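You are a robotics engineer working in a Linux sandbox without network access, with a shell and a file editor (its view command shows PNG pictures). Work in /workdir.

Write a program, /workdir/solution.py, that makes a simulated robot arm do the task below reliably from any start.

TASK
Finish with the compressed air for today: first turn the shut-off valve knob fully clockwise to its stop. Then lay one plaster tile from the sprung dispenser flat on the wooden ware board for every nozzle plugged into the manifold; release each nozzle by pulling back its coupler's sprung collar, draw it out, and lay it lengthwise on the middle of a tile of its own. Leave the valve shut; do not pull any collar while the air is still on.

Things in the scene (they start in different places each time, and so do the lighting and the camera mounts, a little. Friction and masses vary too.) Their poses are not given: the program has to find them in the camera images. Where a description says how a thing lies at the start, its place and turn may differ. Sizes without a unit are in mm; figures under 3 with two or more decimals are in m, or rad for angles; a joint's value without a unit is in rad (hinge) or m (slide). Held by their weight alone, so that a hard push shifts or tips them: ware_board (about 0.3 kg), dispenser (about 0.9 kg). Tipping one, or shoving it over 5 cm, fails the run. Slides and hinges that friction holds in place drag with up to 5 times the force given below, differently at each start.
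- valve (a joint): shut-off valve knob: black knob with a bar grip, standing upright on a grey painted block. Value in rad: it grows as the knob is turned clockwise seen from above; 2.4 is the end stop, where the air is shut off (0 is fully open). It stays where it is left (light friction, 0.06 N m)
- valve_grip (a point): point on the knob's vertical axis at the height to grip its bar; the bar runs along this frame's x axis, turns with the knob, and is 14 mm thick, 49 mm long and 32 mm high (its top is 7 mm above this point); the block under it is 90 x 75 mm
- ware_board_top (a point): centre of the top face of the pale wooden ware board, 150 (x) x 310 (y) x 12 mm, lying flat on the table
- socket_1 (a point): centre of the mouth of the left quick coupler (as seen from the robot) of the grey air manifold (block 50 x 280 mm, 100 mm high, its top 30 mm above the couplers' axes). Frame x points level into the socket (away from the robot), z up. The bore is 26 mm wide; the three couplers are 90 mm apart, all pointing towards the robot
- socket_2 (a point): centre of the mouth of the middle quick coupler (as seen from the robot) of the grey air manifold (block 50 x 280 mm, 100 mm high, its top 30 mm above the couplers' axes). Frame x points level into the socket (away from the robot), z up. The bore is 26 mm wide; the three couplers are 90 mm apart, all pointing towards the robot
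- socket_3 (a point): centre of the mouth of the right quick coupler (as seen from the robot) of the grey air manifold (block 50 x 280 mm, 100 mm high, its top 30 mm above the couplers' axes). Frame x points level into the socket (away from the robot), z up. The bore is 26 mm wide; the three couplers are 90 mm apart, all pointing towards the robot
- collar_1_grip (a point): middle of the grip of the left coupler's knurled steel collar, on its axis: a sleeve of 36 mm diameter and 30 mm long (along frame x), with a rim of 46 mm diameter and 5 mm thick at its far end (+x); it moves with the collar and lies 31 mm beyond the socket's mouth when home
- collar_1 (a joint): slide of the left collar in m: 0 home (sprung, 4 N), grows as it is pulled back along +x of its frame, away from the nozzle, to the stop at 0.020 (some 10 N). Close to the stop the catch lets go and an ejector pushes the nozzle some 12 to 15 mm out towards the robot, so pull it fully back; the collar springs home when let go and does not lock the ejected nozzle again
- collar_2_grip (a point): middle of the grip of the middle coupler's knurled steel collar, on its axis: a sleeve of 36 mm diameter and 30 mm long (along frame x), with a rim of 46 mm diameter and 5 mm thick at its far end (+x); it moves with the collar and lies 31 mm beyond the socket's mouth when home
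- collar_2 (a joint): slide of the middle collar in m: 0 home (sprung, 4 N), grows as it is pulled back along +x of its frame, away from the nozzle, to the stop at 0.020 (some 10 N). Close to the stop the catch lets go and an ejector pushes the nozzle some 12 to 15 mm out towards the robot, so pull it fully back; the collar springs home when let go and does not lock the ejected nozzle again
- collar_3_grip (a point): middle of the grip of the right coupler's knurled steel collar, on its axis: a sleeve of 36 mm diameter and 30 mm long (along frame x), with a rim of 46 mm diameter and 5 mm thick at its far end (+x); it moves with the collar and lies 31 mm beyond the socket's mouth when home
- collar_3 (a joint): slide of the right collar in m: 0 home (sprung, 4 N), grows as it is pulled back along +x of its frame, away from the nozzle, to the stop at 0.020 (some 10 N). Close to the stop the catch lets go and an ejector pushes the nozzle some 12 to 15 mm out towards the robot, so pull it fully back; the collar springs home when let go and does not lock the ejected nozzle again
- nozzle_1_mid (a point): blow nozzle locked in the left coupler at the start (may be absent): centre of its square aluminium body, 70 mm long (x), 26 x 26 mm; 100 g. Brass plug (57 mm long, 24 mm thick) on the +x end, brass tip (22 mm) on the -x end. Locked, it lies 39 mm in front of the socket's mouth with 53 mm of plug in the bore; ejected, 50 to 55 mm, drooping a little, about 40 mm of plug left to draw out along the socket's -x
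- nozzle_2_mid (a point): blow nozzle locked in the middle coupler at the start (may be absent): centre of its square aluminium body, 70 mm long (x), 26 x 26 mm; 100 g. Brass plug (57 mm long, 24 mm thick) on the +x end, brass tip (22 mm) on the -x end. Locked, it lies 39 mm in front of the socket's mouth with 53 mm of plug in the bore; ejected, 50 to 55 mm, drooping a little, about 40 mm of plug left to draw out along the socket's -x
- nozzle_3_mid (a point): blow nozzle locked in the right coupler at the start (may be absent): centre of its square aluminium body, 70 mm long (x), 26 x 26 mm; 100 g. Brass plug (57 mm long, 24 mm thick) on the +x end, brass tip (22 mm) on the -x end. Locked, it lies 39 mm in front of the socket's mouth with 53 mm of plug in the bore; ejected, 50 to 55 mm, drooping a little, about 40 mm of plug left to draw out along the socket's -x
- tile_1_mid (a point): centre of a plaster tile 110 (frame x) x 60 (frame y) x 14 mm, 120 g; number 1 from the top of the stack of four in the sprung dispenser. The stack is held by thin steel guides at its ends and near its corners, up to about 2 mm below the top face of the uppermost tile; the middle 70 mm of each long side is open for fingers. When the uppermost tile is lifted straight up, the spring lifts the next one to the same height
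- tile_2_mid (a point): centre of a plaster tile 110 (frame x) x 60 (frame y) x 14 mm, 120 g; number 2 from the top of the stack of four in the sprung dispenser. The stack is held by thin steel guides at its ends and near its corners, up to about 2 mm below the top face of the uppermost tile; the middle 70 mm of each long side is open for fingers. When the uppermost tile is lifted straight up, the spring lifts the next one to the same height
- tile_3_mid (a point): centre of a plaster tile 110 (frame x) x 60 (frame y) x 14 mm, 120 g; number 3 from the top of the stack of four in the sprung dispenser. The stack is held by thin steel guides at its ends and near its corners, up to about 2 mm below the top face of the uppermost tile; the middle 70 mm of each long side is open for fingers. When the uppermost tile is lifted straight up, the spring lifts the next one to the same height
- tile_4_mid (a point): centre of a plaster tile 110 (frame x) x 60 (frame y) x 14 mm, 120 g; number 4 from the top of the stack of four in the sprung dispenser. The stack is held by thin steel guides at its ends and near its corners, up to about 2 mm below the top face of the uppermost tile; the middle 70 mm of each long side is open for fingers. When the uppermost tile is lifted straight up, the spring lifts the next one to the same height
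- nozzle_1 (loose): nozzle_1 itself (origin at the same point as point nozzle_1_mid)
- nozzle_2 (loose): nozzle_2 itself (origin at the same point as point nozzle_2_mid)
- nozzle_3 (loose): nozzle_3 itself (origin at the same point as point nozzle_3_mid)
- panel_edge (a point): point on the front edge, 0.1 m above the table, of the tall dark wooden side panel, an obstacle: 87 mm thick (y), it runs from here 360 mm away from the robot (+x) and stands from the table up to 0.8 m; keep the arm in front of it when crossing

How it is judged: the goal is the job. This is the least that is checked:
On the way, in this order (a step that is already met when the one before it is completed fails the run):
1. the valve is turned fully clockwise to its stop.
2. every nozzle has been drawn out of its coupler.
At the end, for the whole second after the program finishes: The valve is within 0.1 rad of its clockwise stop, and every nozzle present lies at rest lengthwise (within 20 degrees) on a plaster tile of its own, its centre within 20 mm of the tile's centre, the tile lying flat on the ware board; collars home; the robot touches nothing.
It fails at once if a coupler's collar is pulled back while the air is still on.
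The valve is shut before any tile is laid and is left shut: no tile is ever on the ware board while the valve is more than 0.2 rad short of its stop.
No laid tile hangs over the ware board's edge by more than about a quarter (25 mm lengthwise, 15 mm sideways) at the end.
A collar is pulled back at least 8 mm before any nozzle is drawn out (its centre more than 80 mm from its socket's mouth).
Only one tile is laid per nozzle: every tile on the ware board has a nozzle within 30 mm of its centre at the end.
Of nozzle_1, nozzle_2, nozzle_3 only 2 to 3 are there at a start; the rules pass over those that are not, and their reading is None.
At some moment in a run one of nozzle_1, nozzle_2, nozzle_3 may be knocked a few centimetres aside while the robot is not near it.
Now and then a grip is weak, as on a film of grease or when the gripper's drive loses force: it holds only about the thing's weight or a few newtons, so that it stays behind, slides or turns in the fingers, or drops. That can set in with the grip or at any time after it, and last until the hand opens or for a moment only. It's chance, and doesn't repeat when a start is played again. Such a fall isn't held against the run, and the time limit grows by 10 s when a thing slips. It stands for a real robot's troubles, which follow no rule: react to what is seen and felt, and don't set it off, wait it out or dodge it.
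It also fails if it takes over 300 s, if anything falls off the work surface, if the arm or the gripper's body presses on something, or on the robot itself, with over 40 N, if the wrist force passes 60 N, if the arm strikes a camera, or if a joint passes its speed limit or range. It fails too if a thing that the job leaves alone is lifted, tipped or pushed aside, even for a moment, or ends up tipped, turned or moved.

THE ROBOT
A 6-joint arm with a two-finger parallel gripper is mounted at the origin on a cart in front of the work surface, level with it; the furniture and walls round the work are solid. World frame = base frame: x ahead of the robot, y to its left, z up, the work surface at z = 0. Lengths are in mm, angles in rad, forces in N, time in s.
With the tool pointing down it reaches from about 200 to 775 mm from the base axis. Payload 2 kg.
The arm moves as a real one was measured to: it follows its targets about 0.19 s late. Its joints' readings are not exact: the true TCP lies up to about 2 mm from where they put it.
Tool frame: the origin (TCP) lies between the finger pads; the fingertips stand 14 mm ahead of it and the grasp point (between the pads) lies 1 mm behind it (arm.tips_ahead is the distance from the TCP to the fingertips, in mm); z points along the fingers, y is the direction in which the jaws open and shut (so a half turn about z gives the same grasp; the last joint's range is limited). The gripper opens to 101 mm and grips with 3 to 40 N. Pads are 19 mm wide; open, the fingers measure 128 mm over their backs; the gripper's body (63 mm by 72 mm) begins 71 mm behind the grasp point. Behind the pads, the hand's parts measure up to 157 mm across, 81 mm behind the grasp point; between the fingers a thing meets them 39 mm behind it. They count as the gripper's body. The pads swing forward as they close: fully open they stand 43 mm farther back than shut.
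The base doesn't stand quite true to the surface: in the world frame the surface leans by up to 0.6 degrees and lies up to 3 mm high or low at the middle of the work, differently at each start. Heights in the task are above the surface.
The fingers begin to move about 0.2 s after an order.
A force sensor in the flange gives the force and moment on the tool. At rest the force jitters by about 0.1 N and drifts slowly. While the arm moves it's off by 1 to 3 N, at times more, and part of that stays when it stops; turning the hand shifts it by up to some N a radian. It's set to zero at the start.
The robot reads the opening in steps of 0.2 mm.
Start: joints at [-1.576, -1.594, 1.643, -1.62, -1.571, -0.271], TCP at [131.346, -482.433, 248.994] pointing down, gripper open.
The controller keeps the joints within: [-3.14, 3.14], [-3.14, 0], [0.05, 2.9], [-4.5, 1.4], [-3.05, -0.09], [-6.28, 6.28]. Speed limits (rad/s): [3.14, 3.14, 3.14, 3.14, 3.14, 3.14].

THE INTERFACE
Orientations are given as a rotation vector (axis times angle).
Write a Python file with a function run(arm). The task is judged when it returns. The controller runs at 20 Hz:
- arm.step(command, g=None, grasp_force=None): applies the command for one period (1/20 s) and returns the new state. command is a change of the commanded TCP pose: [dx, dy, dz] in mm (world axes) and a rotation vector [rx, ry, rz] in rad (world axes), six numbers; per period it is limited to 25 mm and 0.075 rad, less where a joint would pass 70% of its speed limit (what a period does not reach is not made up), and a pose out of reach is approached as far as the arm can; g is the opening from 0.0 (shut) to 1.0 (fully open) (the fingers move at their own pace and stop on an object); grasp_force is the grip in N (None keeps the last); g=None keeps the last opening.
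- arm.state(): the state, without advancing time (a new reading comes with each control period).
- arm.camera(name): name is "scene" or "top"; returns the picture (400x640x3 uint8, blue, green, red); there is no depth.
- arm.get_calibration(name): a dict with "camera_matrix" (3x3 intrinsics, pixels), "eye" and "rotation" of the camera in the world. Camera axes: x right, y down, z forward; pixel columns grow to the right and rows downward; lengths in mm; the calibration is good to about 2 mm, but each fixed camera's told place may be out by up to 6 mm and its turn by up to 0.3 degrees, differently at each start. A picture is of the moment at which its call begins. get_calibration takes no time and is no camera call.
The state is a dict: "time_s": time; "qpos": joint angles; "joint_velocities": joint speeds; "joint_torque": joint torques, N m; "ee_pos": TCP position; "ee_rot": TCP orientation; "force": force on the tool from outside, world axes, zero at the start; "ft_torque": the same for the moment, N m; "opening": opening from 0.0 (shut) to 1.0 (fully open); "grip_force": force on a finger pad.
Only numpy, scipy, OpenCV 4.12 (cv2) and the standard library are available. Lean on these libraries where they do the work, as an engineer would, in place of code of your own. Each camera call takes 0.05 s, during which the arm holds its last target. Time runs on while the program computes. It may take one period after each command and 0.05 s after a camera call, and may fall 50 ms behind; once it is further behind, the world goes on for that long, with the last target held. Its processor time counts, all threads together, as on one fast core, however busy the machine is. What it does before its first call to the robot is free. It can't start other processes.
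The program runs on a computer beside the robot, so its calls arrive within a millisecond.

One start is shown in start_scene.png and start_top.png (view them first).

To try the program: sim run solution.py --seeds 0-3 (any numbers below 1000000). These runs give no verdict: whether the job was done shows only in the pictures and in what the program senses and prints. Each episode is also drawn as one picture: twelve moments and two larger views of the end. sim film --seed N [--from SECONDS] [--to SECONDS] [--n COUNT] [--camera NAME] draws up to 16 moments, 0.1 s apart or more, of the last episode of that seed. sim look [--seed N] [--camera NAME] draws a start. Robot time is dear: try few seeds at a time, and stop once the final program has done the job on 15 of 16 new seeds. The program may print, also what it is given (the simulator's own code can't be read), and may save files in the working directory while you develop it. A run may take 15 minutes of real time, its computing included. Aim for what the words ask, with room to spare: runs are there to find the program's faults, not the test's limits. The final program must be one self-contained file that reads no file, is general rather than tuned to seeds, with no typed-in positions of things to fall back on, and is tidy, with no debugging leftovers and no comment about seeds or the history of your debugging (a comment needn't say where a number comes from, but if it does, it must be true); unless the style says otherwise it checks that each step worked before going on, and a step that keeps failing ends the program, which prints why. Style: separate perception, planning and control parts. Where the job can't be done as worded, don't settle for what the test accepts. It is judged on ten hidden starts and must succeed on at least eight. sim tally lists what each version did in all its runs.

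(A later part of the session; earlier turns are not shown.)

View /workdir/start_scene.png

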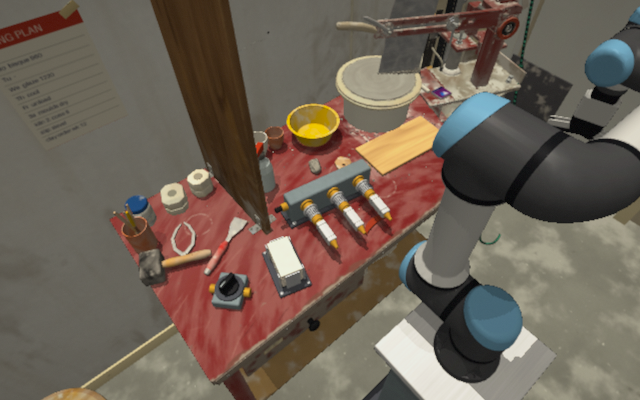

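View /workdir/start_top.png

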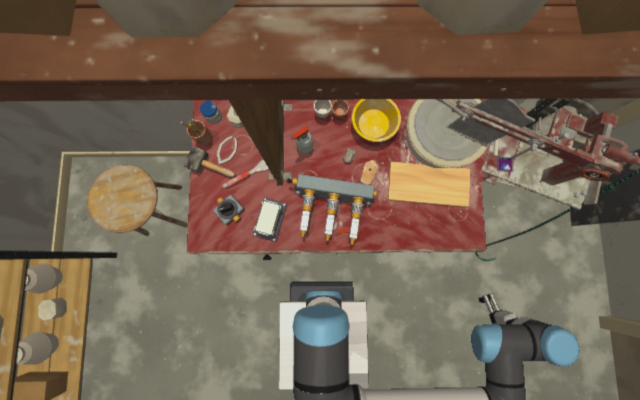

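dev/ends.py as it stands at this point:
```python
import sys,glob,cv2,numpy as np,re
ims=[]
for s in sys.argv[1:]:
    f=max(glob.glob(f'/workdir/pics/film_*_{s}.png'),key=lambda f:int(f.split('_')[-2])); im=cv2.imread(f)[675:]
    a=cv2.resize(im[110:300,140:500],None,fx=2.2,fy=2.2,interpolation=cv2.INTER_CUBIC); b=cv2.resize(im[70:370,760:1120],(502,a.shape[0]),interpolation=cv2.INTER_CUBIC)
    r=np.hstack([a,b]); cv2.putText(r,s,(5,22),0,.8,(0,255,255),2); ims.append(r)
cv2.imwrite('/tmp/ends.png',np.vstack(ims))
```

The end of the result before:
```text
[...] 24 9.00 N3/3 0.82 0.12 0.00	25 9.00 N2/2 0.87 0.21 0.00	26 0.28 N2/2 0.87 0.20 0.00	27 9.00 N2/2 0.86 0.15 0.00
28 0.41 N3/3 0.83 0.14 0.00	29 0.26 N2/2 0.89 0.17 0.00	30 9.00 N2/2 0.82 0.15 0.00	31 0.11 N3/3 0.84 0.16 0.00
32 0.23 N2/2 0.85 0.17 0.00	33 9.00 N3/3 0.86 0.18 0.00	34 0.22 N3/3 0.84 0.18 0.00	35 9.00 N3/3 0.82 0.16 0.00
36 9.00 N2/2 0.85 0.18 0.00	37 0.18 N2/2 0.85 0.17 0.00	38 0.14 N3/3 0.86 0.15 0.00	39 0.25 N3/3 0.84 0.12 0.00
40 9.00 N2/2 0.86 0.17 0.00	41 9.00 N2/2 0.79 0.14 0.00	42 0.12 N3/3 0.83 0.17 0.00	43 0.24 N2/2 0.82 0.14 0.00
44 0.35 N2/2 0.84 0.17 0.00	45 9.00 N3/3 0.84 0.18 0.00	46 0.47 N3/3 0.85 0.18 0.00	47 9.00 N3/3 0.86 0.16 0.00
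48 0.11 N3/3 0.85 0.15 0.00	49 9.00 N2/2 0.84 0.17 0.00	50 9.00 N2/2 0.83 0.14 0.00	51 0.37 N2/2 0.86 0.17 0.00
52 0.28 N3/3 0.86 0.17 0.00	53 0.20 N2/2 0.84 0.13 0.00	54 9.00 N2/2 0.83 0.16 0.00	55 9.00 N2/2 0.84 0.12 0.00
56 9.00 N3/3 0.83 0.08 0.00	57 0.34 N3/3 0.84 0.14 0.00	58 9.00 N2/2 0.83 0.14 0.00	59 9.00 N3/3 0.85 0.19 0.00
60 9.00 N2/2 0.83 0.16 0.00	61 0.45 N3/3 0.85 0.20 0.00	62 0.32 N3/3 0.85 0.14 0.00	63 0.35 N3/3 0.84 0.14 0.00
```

```bash
cd /workdir && md5sum solution.py; sim run solution.py --seeds 2001-2004 2>&1 | grep -v -E 's  (fetch tile|unplug nozzle|shut valve)$|printed:|drawn' | cut -c1-200; python3 dev/ends.py 2001 2002 2003 2004
```

View /tmp/ends.png

```text
3190b2c22e1f8a842cc98b739d1644c8  solution.py
seed 2001: ran (112.78 s, 4.88 s of it while the program computed)
  peaks (forces smoothed over 0.04 s; joint_speed as a share of its limit): {'wrist_N': 23.49, 'joint_speed': 0.38}
    Done: the valve is shut and 2 nozzles lie on their tiles.
seed 2002: ran (113.82 s, 4.92 s of it while the program computed)
  peaks (forces smoothed over 0.04 s; joint_speed as a share of its limit): {'wrist_N': 23.26, 'joint_speed': 0.36}
     43.8 s  the grip is weak
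    Done: the valve is shut and 2 nozzles lie on their tiles.
seed 2003: ran (158.23 s, 6.53 s of it while the program computed)
  peaks (forces smoothed over 0.04 s; joint_speed as a share of its limit): {'wrist_N': 23.39, 'joint_speed': 0.36}
    Done: the valve is shut and 3 nozzles lie on their tiles.
seed 2004: ran (174.17 s, 8.22 s of it while the program computed)
  peaks (forces smoothed over 0.04 s; joint_speed as a share of its limit): {'wrist_N': 23.21, 'joint_speed': 0.39}
     82.9 s  the grip is weak
    124.3 s  move nozzle
    Done: the valve is shut and 3 nozzles lie on their tiles.
4 run
```

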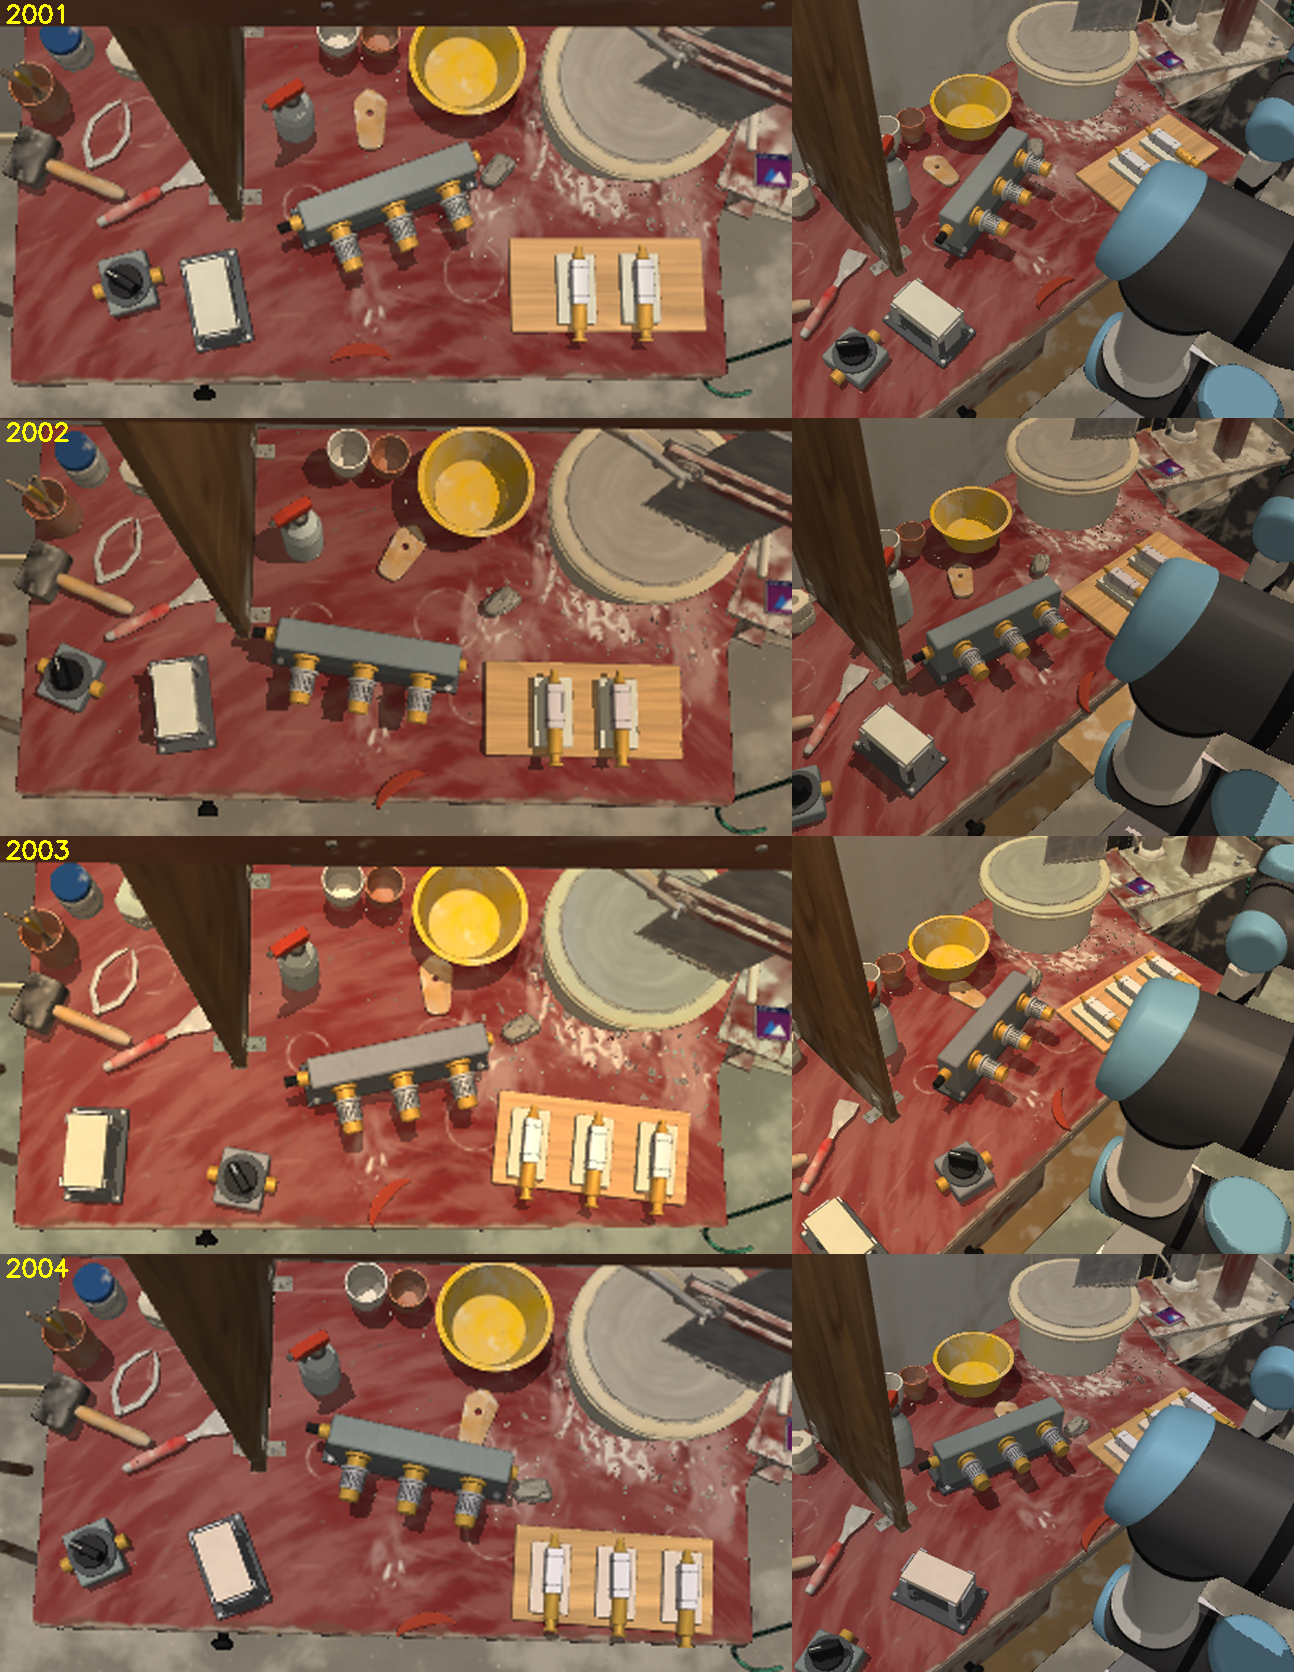

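```bash
cd /workdir && sim film --seed 2004 --from 119 --to 127 --n 6 --camera top; sim run solution.py --seeds 2005-2008 2>&1 | grep -v -E 's  (fetch tile|unplug nozzle|shut valve)$|printed:|drawn' | cut -c1-200; python3 dev/ends.py 2005 2006 2007 2008
```

View /tmp/ends.png

```text
picture: /workdir/pics/part_3_2004.png
seed 2005: ran (113.9 s, 5.1 s of it while the program computed)
  peaks (forces smoothed over 0.04 s; joint_speed as a share of its limit): {'wrist_N': 23.55, 'joint_speed': 0.37}
    Done: the valve is shut and 2 nozzles lie on their tiles.
seed 2006: ran (156.22 s, 7.62 s of it while the program computed)
  peaks (forces smoothed over 0.04 s; joint_speed as a share of its limit): {'wrist_N': 23.97, 'joint_speed': 0.38}
    Done: the valve is shut and 3 nozzles lie on their tiles.
seed 2007: ran (155.41 s, 6.76 s of it while the program computed)
  peaks (forces smoothed over 0.04 s; joint_speed as a share of its limit): {'wrist_N': 24.26, 'joint_speed': 0.39}
    Done: the valve is shut and 3 nozzles lie on their tiles.
seed 2008: ran (155.82 s, 6.92 s of it while the program computed)
  peaks (forces smoothed over 0.04 s; joint_speed as a share of its limit): {'wrist_N': 27.35, 'joint_speed': 0.4}
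    Done: the valve is shut and 3 nozzles lie on their tiles.
4 run
```

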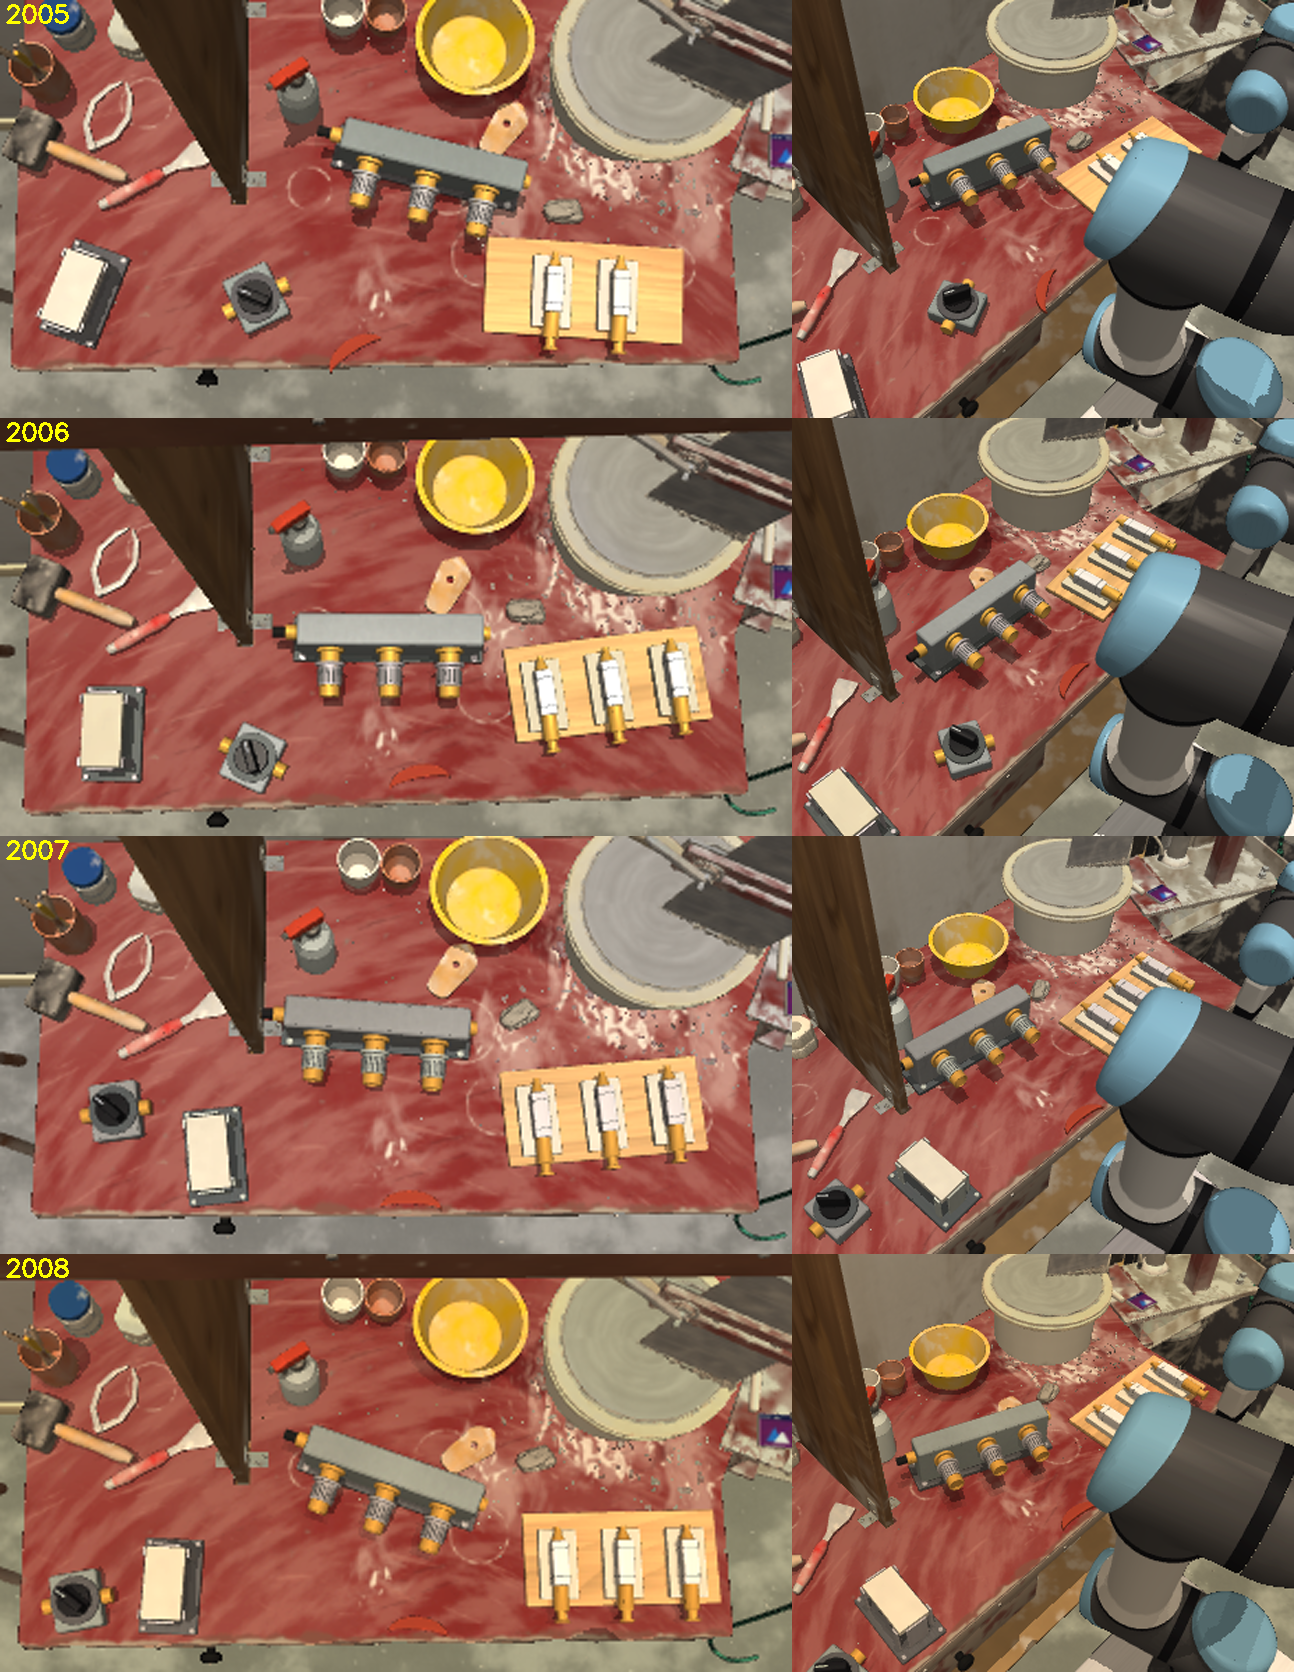

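View /workdir/pics/part_3_2004.png

```bash
cd /workdir && sim run solution.py --seeds 2009-2012 2>&1 | grep -v -E 's  (fetch tile|unplug nozzle|shut valve)$|printed:|drawn' | cut -c1-200; python3 dev/ends.py 2009 2010 2011 2012
```

View /tmp/ends.png

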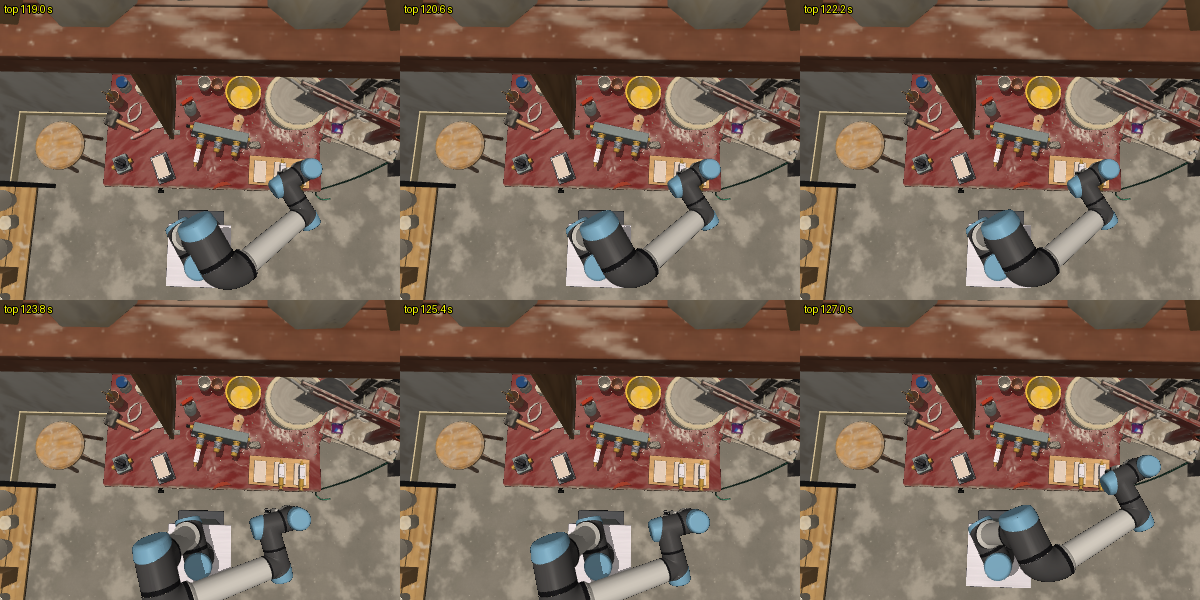

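```text
seed 2009: ran (157.62 s, 6.97 s of it while the program computed)
  peaks (forces smoothed over 0.04 s; joint_speed as a share of its limit): {'wrist_N': 23.06, 'joint_speed': 0.36}
    Done: the valve is shut and 3 nozzles lie on their tiles.
seed 2010: ran (115.09 s, 5.29 s of it while the program computed)
  peaks (forces smoothed over 0.04 s; joint_speed as a share of its limit): {'wrist_N': 22.78, 'joint_speed': 0.37}
    Done: the valve is shut and 2 nozzles lie on their tiles.
seed 2011: ran (112.66 s, 5.46 s of it while the program computed)
  peaks (forces smoothed over 0.04 s; joint_speed as a share of its limit): {'wrist_N': 29.75, 'joint_speed': 0.35}
    Done: the valve is shut and 2 nozzles lie on their tiles.
seed 2012: ran (134.78 s, 5.58 s of it while the program computed)
  peaks (forces smoothed over 0.04 s; joint_speed as a share of its limit): {'wrist_N': 24.51, 'joint_speed': 0.36}
     83.9 s  move nozzle
    116.1 s  the grip is weak
    Done: the valve is shut and 2 nozzles lie on their tiles.
4 run
```

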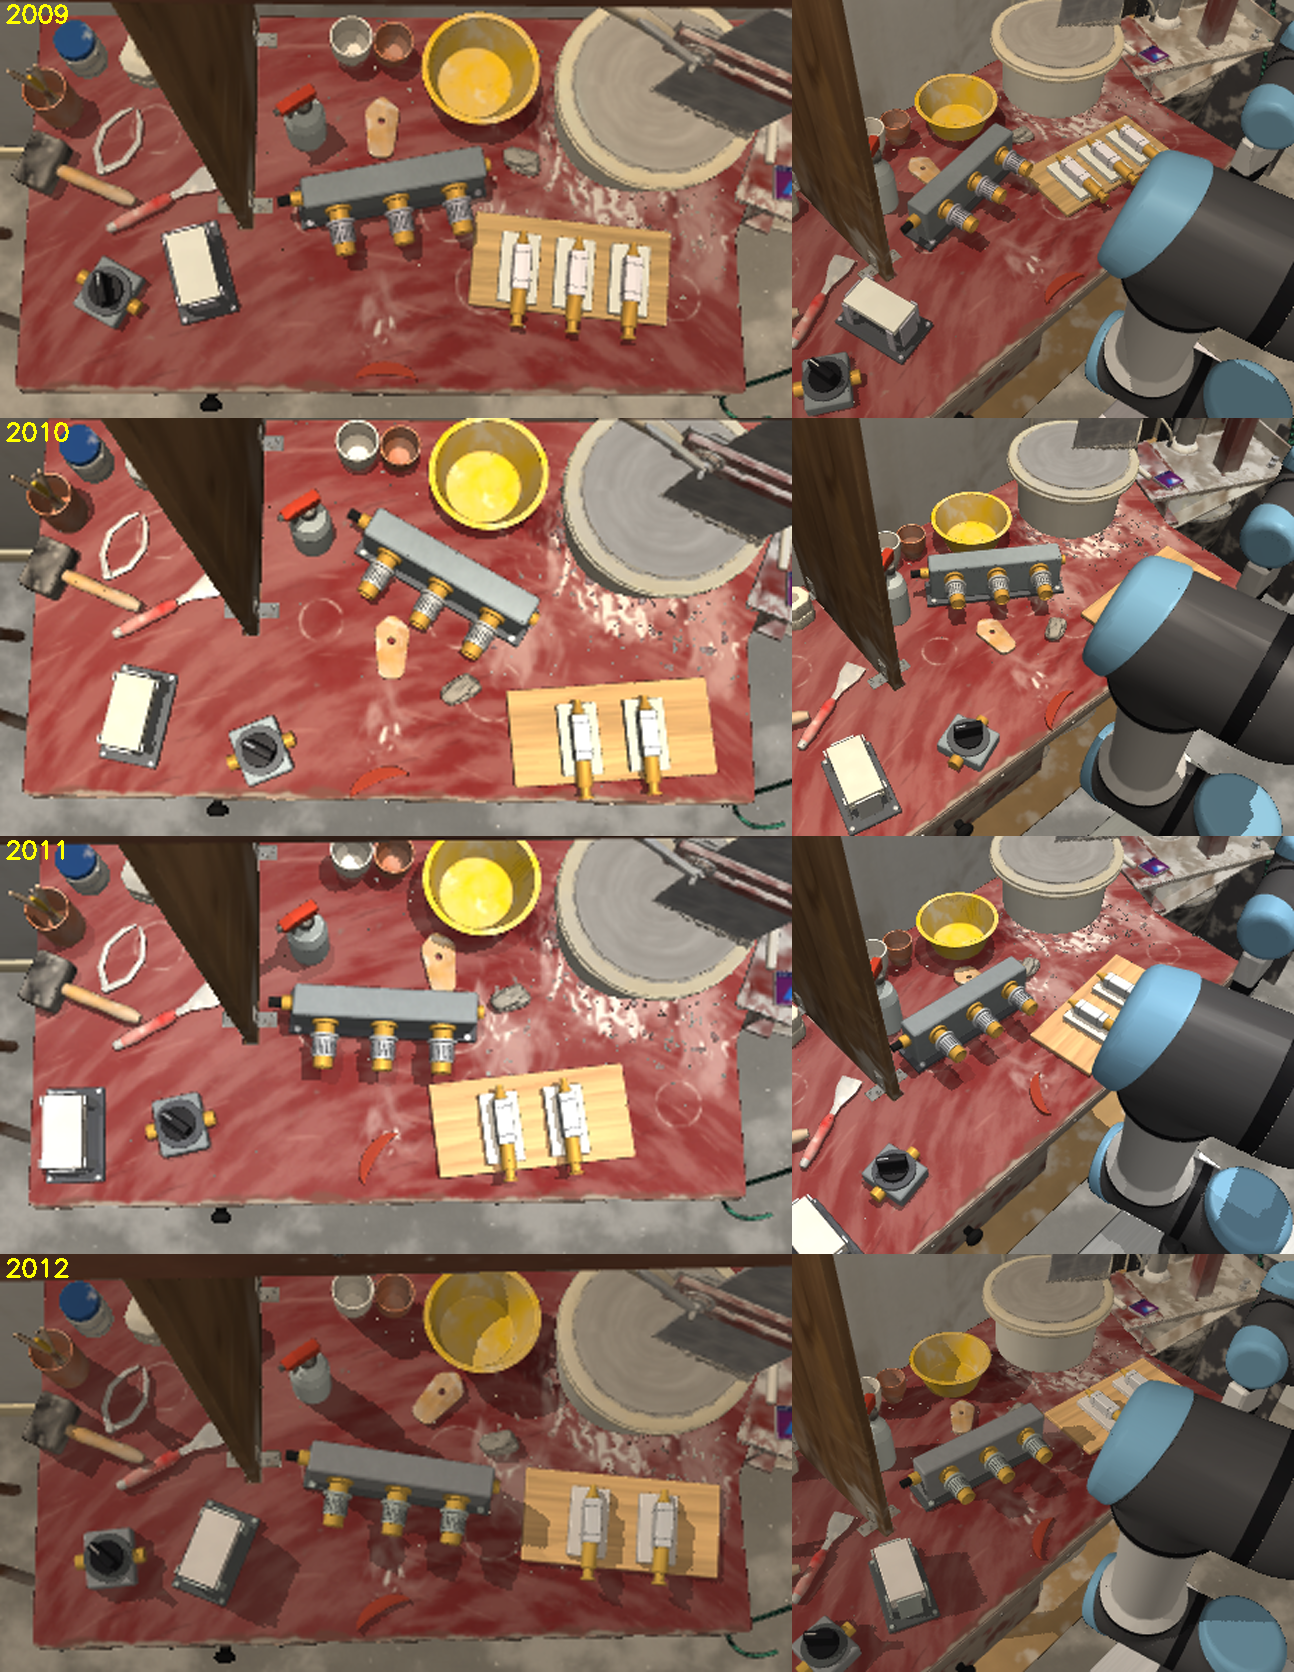

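```bash
cd /workdir && A=$(sim film --seed 2004 --from 113 --to 124 --n 12 --camera scene | awk '{print $2}'); B=$(sim film --seed 2004 --from 100 --to 124 --n 4 --camera top | awk '{print $2}'); C=$(sim film --seed 2012 --from 82.5 --to 84 --n 4 --camera top | awk '{print $2}'); python3 - $B $C <<'E'
import sys,cv2,numpy as np
rows=[]
for f in sys.argv[1:]:
    im=cv2.imread(f); print(im.shape); rows.append(im)
cv2.imwrite('/tmp/a.png',np.vstack(rows))
E
sim run solution.py --seeds 2013-2016 2>&1 | grep -v -E 's  (fetch tile|unplug nozzle|shut valve)$|printed:|drawn' | cut -c1-200; python3 dev/ends.py 2013 2014 2015 2016
```

View /tmp/a.png

View /tmp/ends.png

```text
(900, 1200, 3)
(900, 1200, 3)
seed 2013: ran (110.11 s, 5.51 s of it while the program computed)
  peaks (forces smoothed over 0.04 s; joint_speed as a share of its limit): {'wrist_N': 22.64, 'joint_speed': 0.41}
    Done: the valve is shut and 2 nozzles lie on their tiles.
seed 2014: ran (111.05 s, 5.8 s of it while the program computed)
  peaks (forces smoothed over 0.04 s; joint_speed as a share of its limit): {'wrist_N': 22.26, 'joint_speed': 0.38}
    Done: the valve is shut and 2 nozzles lie on their tiles.
seed 2015: ran (114.87 s, 5.33 s of it while the program computed)
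  peaks (forces smoothed over 0.04 s; joint_speed as a share of its limit): {'wrist_N': 23.47, 'joint_speed': 0.35}
    Done: the valve is shut and 2 nozzles lie on their tiles.
seed 2016: ran (114.27 s, 5.22 s of it while the program computed)
  peaks (forces smoothed over 0.04 s; joint_speed as a share of its limit): {'wrist_N': 24.37, 'joint_speed': 0.41}
    Done: the valve is shut and 2 nozzles lie on their tiles.
4 run
```

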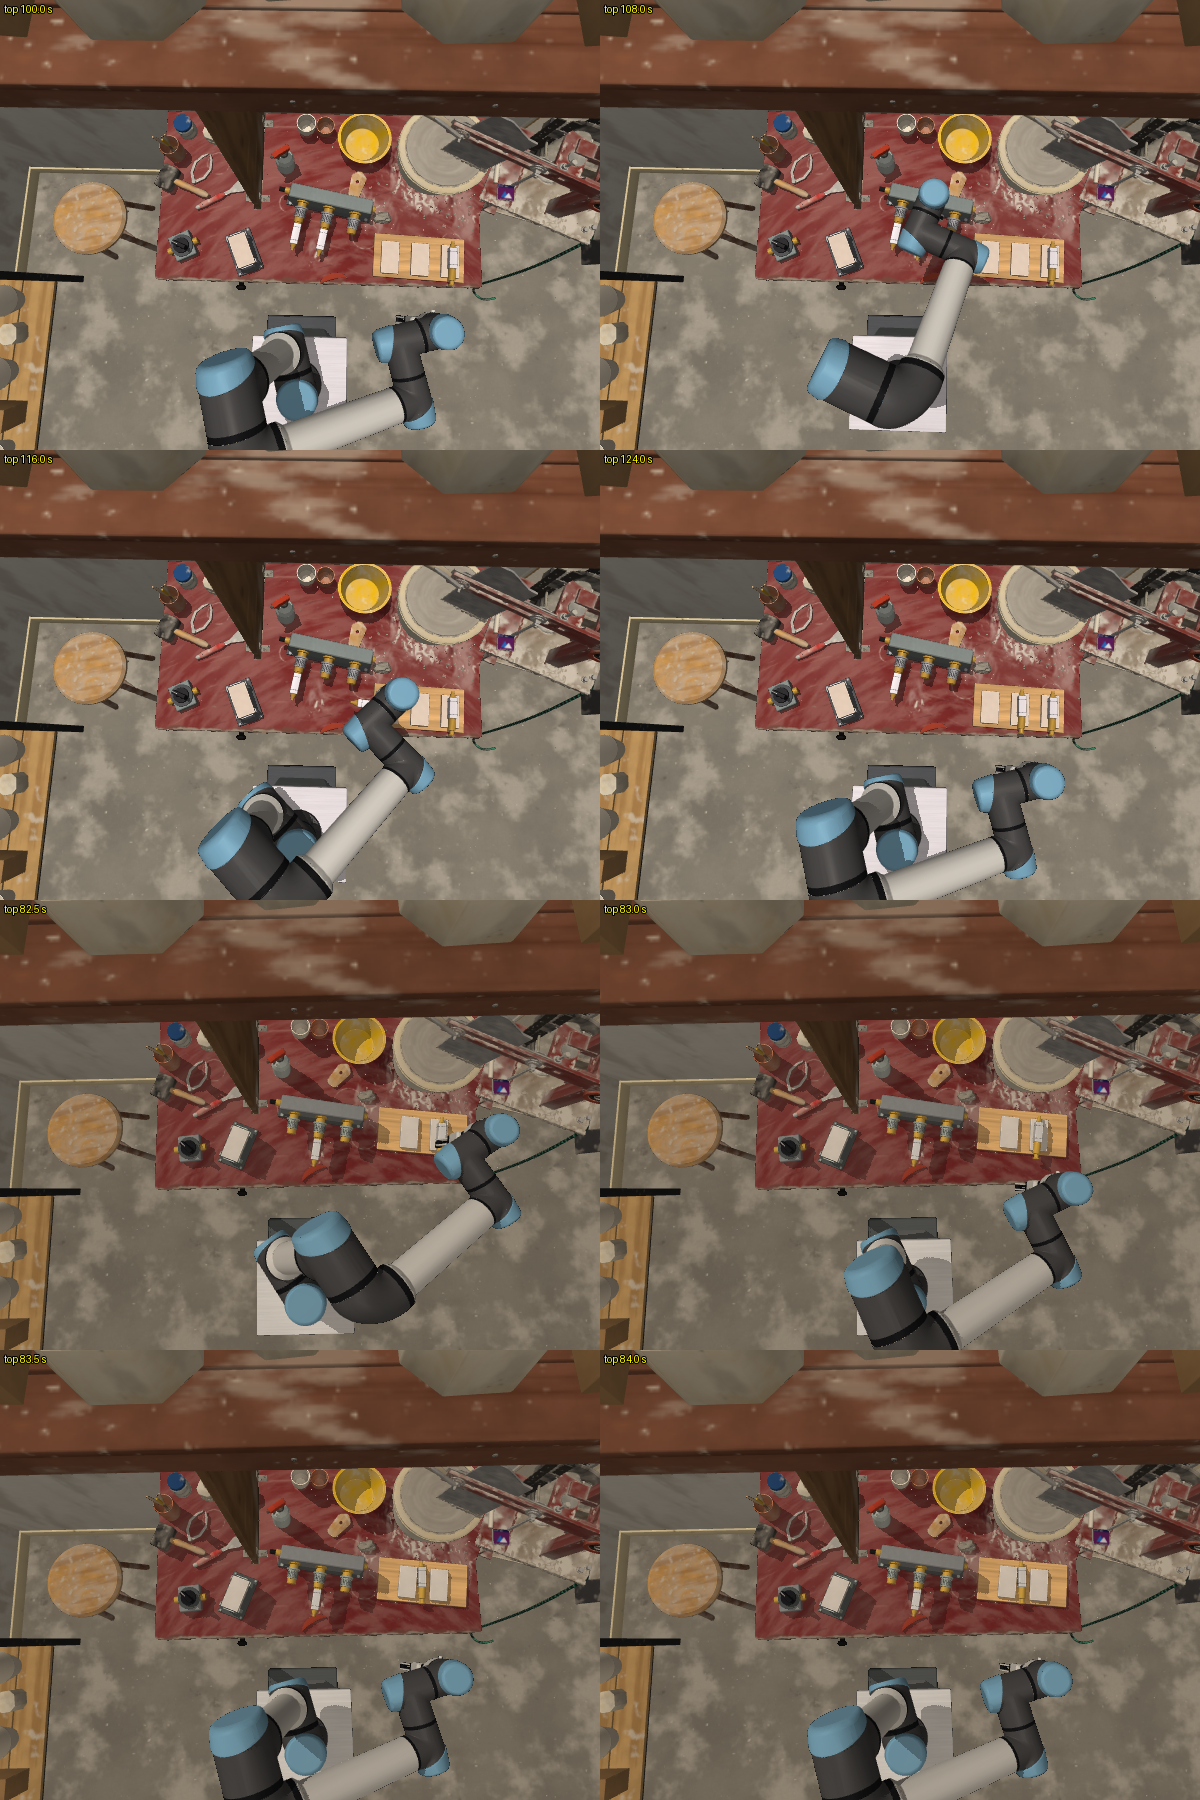

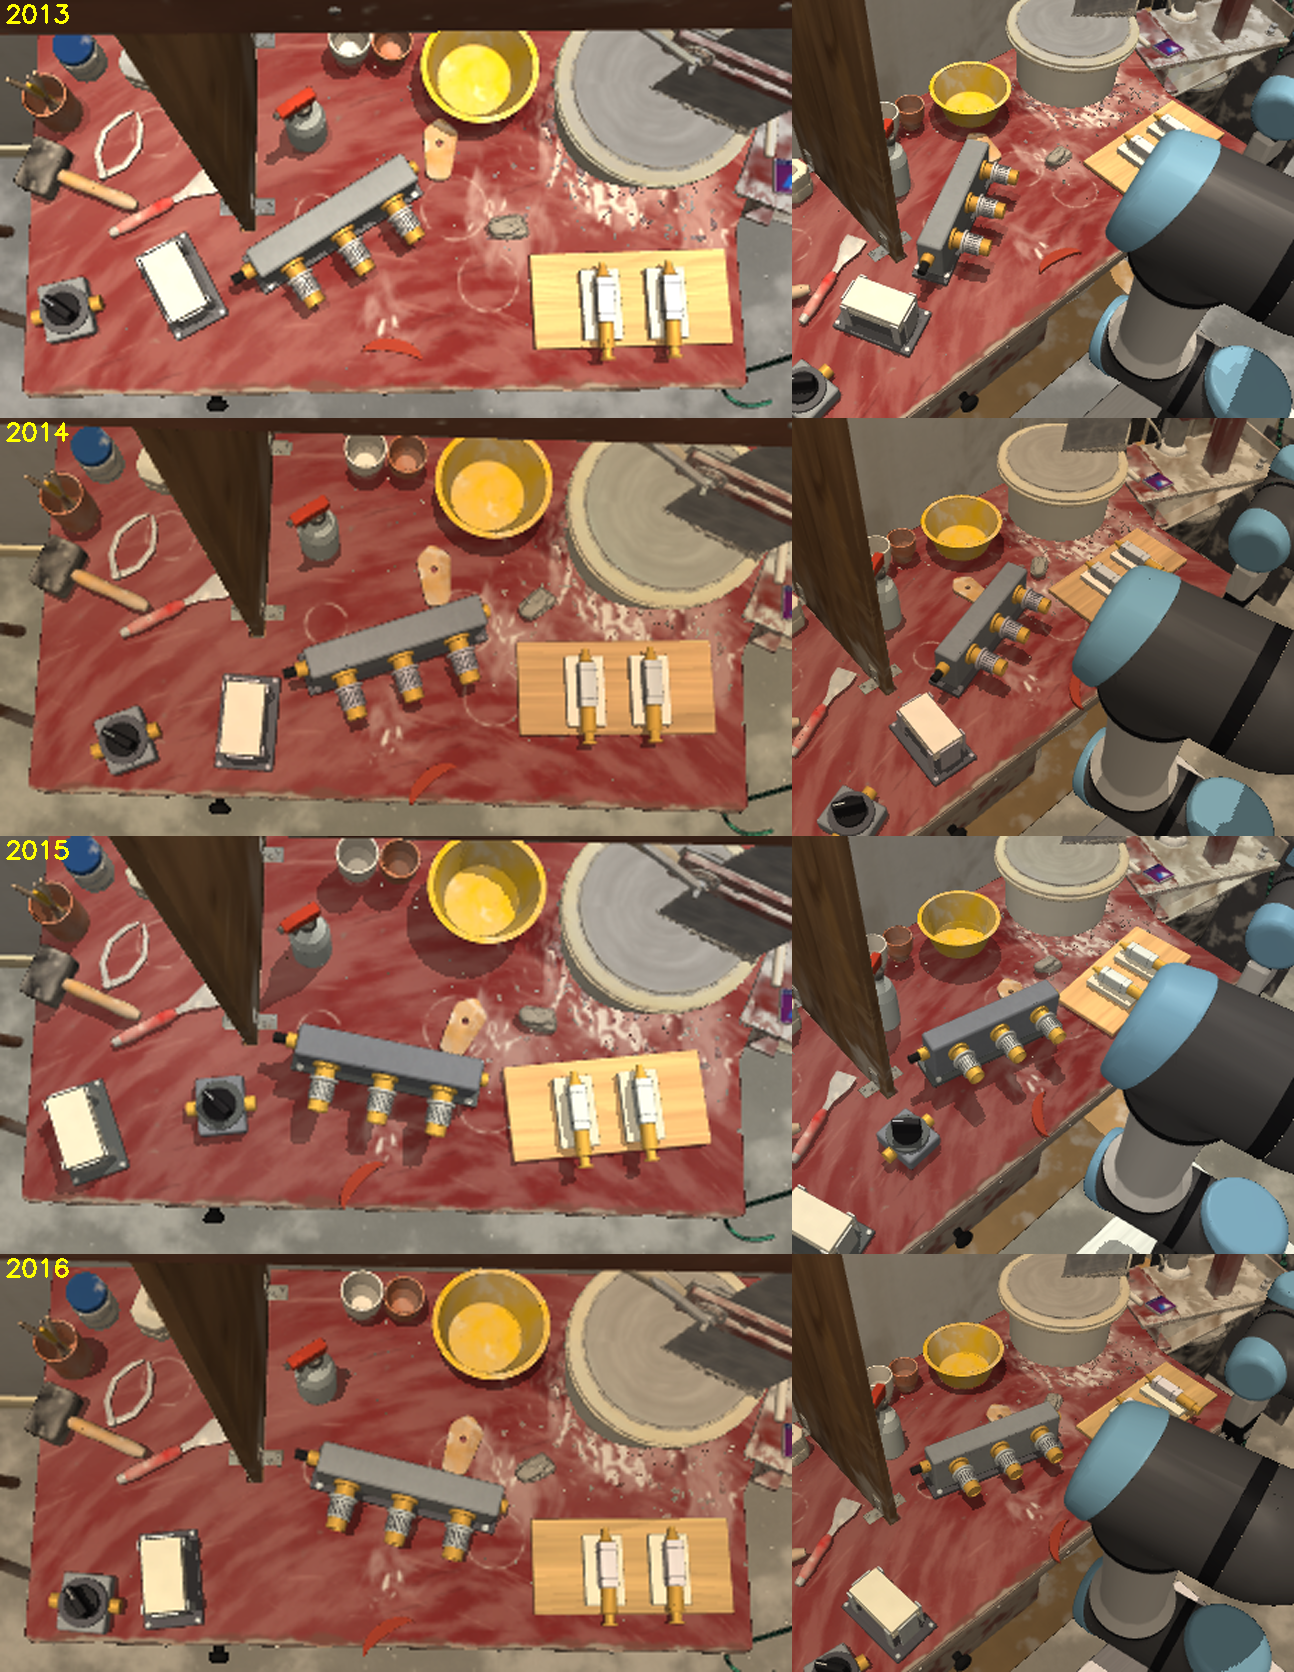

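```bash
cd /workdir && md5sum solution.py; sim tally | tail -40 | cut -c1-220; grep -nE 'seed|debug|open\(|pickle' solution.py; wc -l solution.py
```

```text
3190b2c22e1f8a842cc98b739d1644c8  solution.py
version 1, dev/grab.py: 2 runs, on seeds 0-1; peak wrist force 0 N, highest fall 0 mm, largest shift of a thing to be left alone 0 mm
version 2, dev/grab.py: 64 runs, on seeds 0-63; peak wrist force 0 N, highest fall 0 mm, largest shift of a thing to be left alone 0 mm
version 3, dev/exp1.py: 1 runs, on seeds 1; peak wrist force 40 N, highest fall 0 mm, largest shift of a thing to be left alone 0 mm
version 4, dev/wrap.py: 5 runs, on seeds 1,6,9,16,23; peak wrist force 25 N, highest fall 10 mm, largest shift of a thing to be left alone 0 mm
version 5, dev/inject.py: 9 runs, on seeds 2-3,5,11,13-14,20; peak wrist force 55 N, highest fall 95 mm, largest shift of a thing to be left alone 14 mm
version 6, dev/wrap.py: 7 runs, on seeds 20,33,38,41,58,1015; peak wrist force 29 N, highest fall 0 mm, largest shift of a thing to be left alone 0 mm
version 7, solution.py: 16 runs, on seeds 1001-1016; peak wrist force 26 N, highest fall 32 mm, largest shift of a thing to be left alone 0 mm
version 8, solution.py as it stands: 16 runs, on seeds 2001-2016; peak wrist force 30 N, highest fall 2 mm, largest shift of a thing to be left alone 1 mm
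1168 solution.py
```

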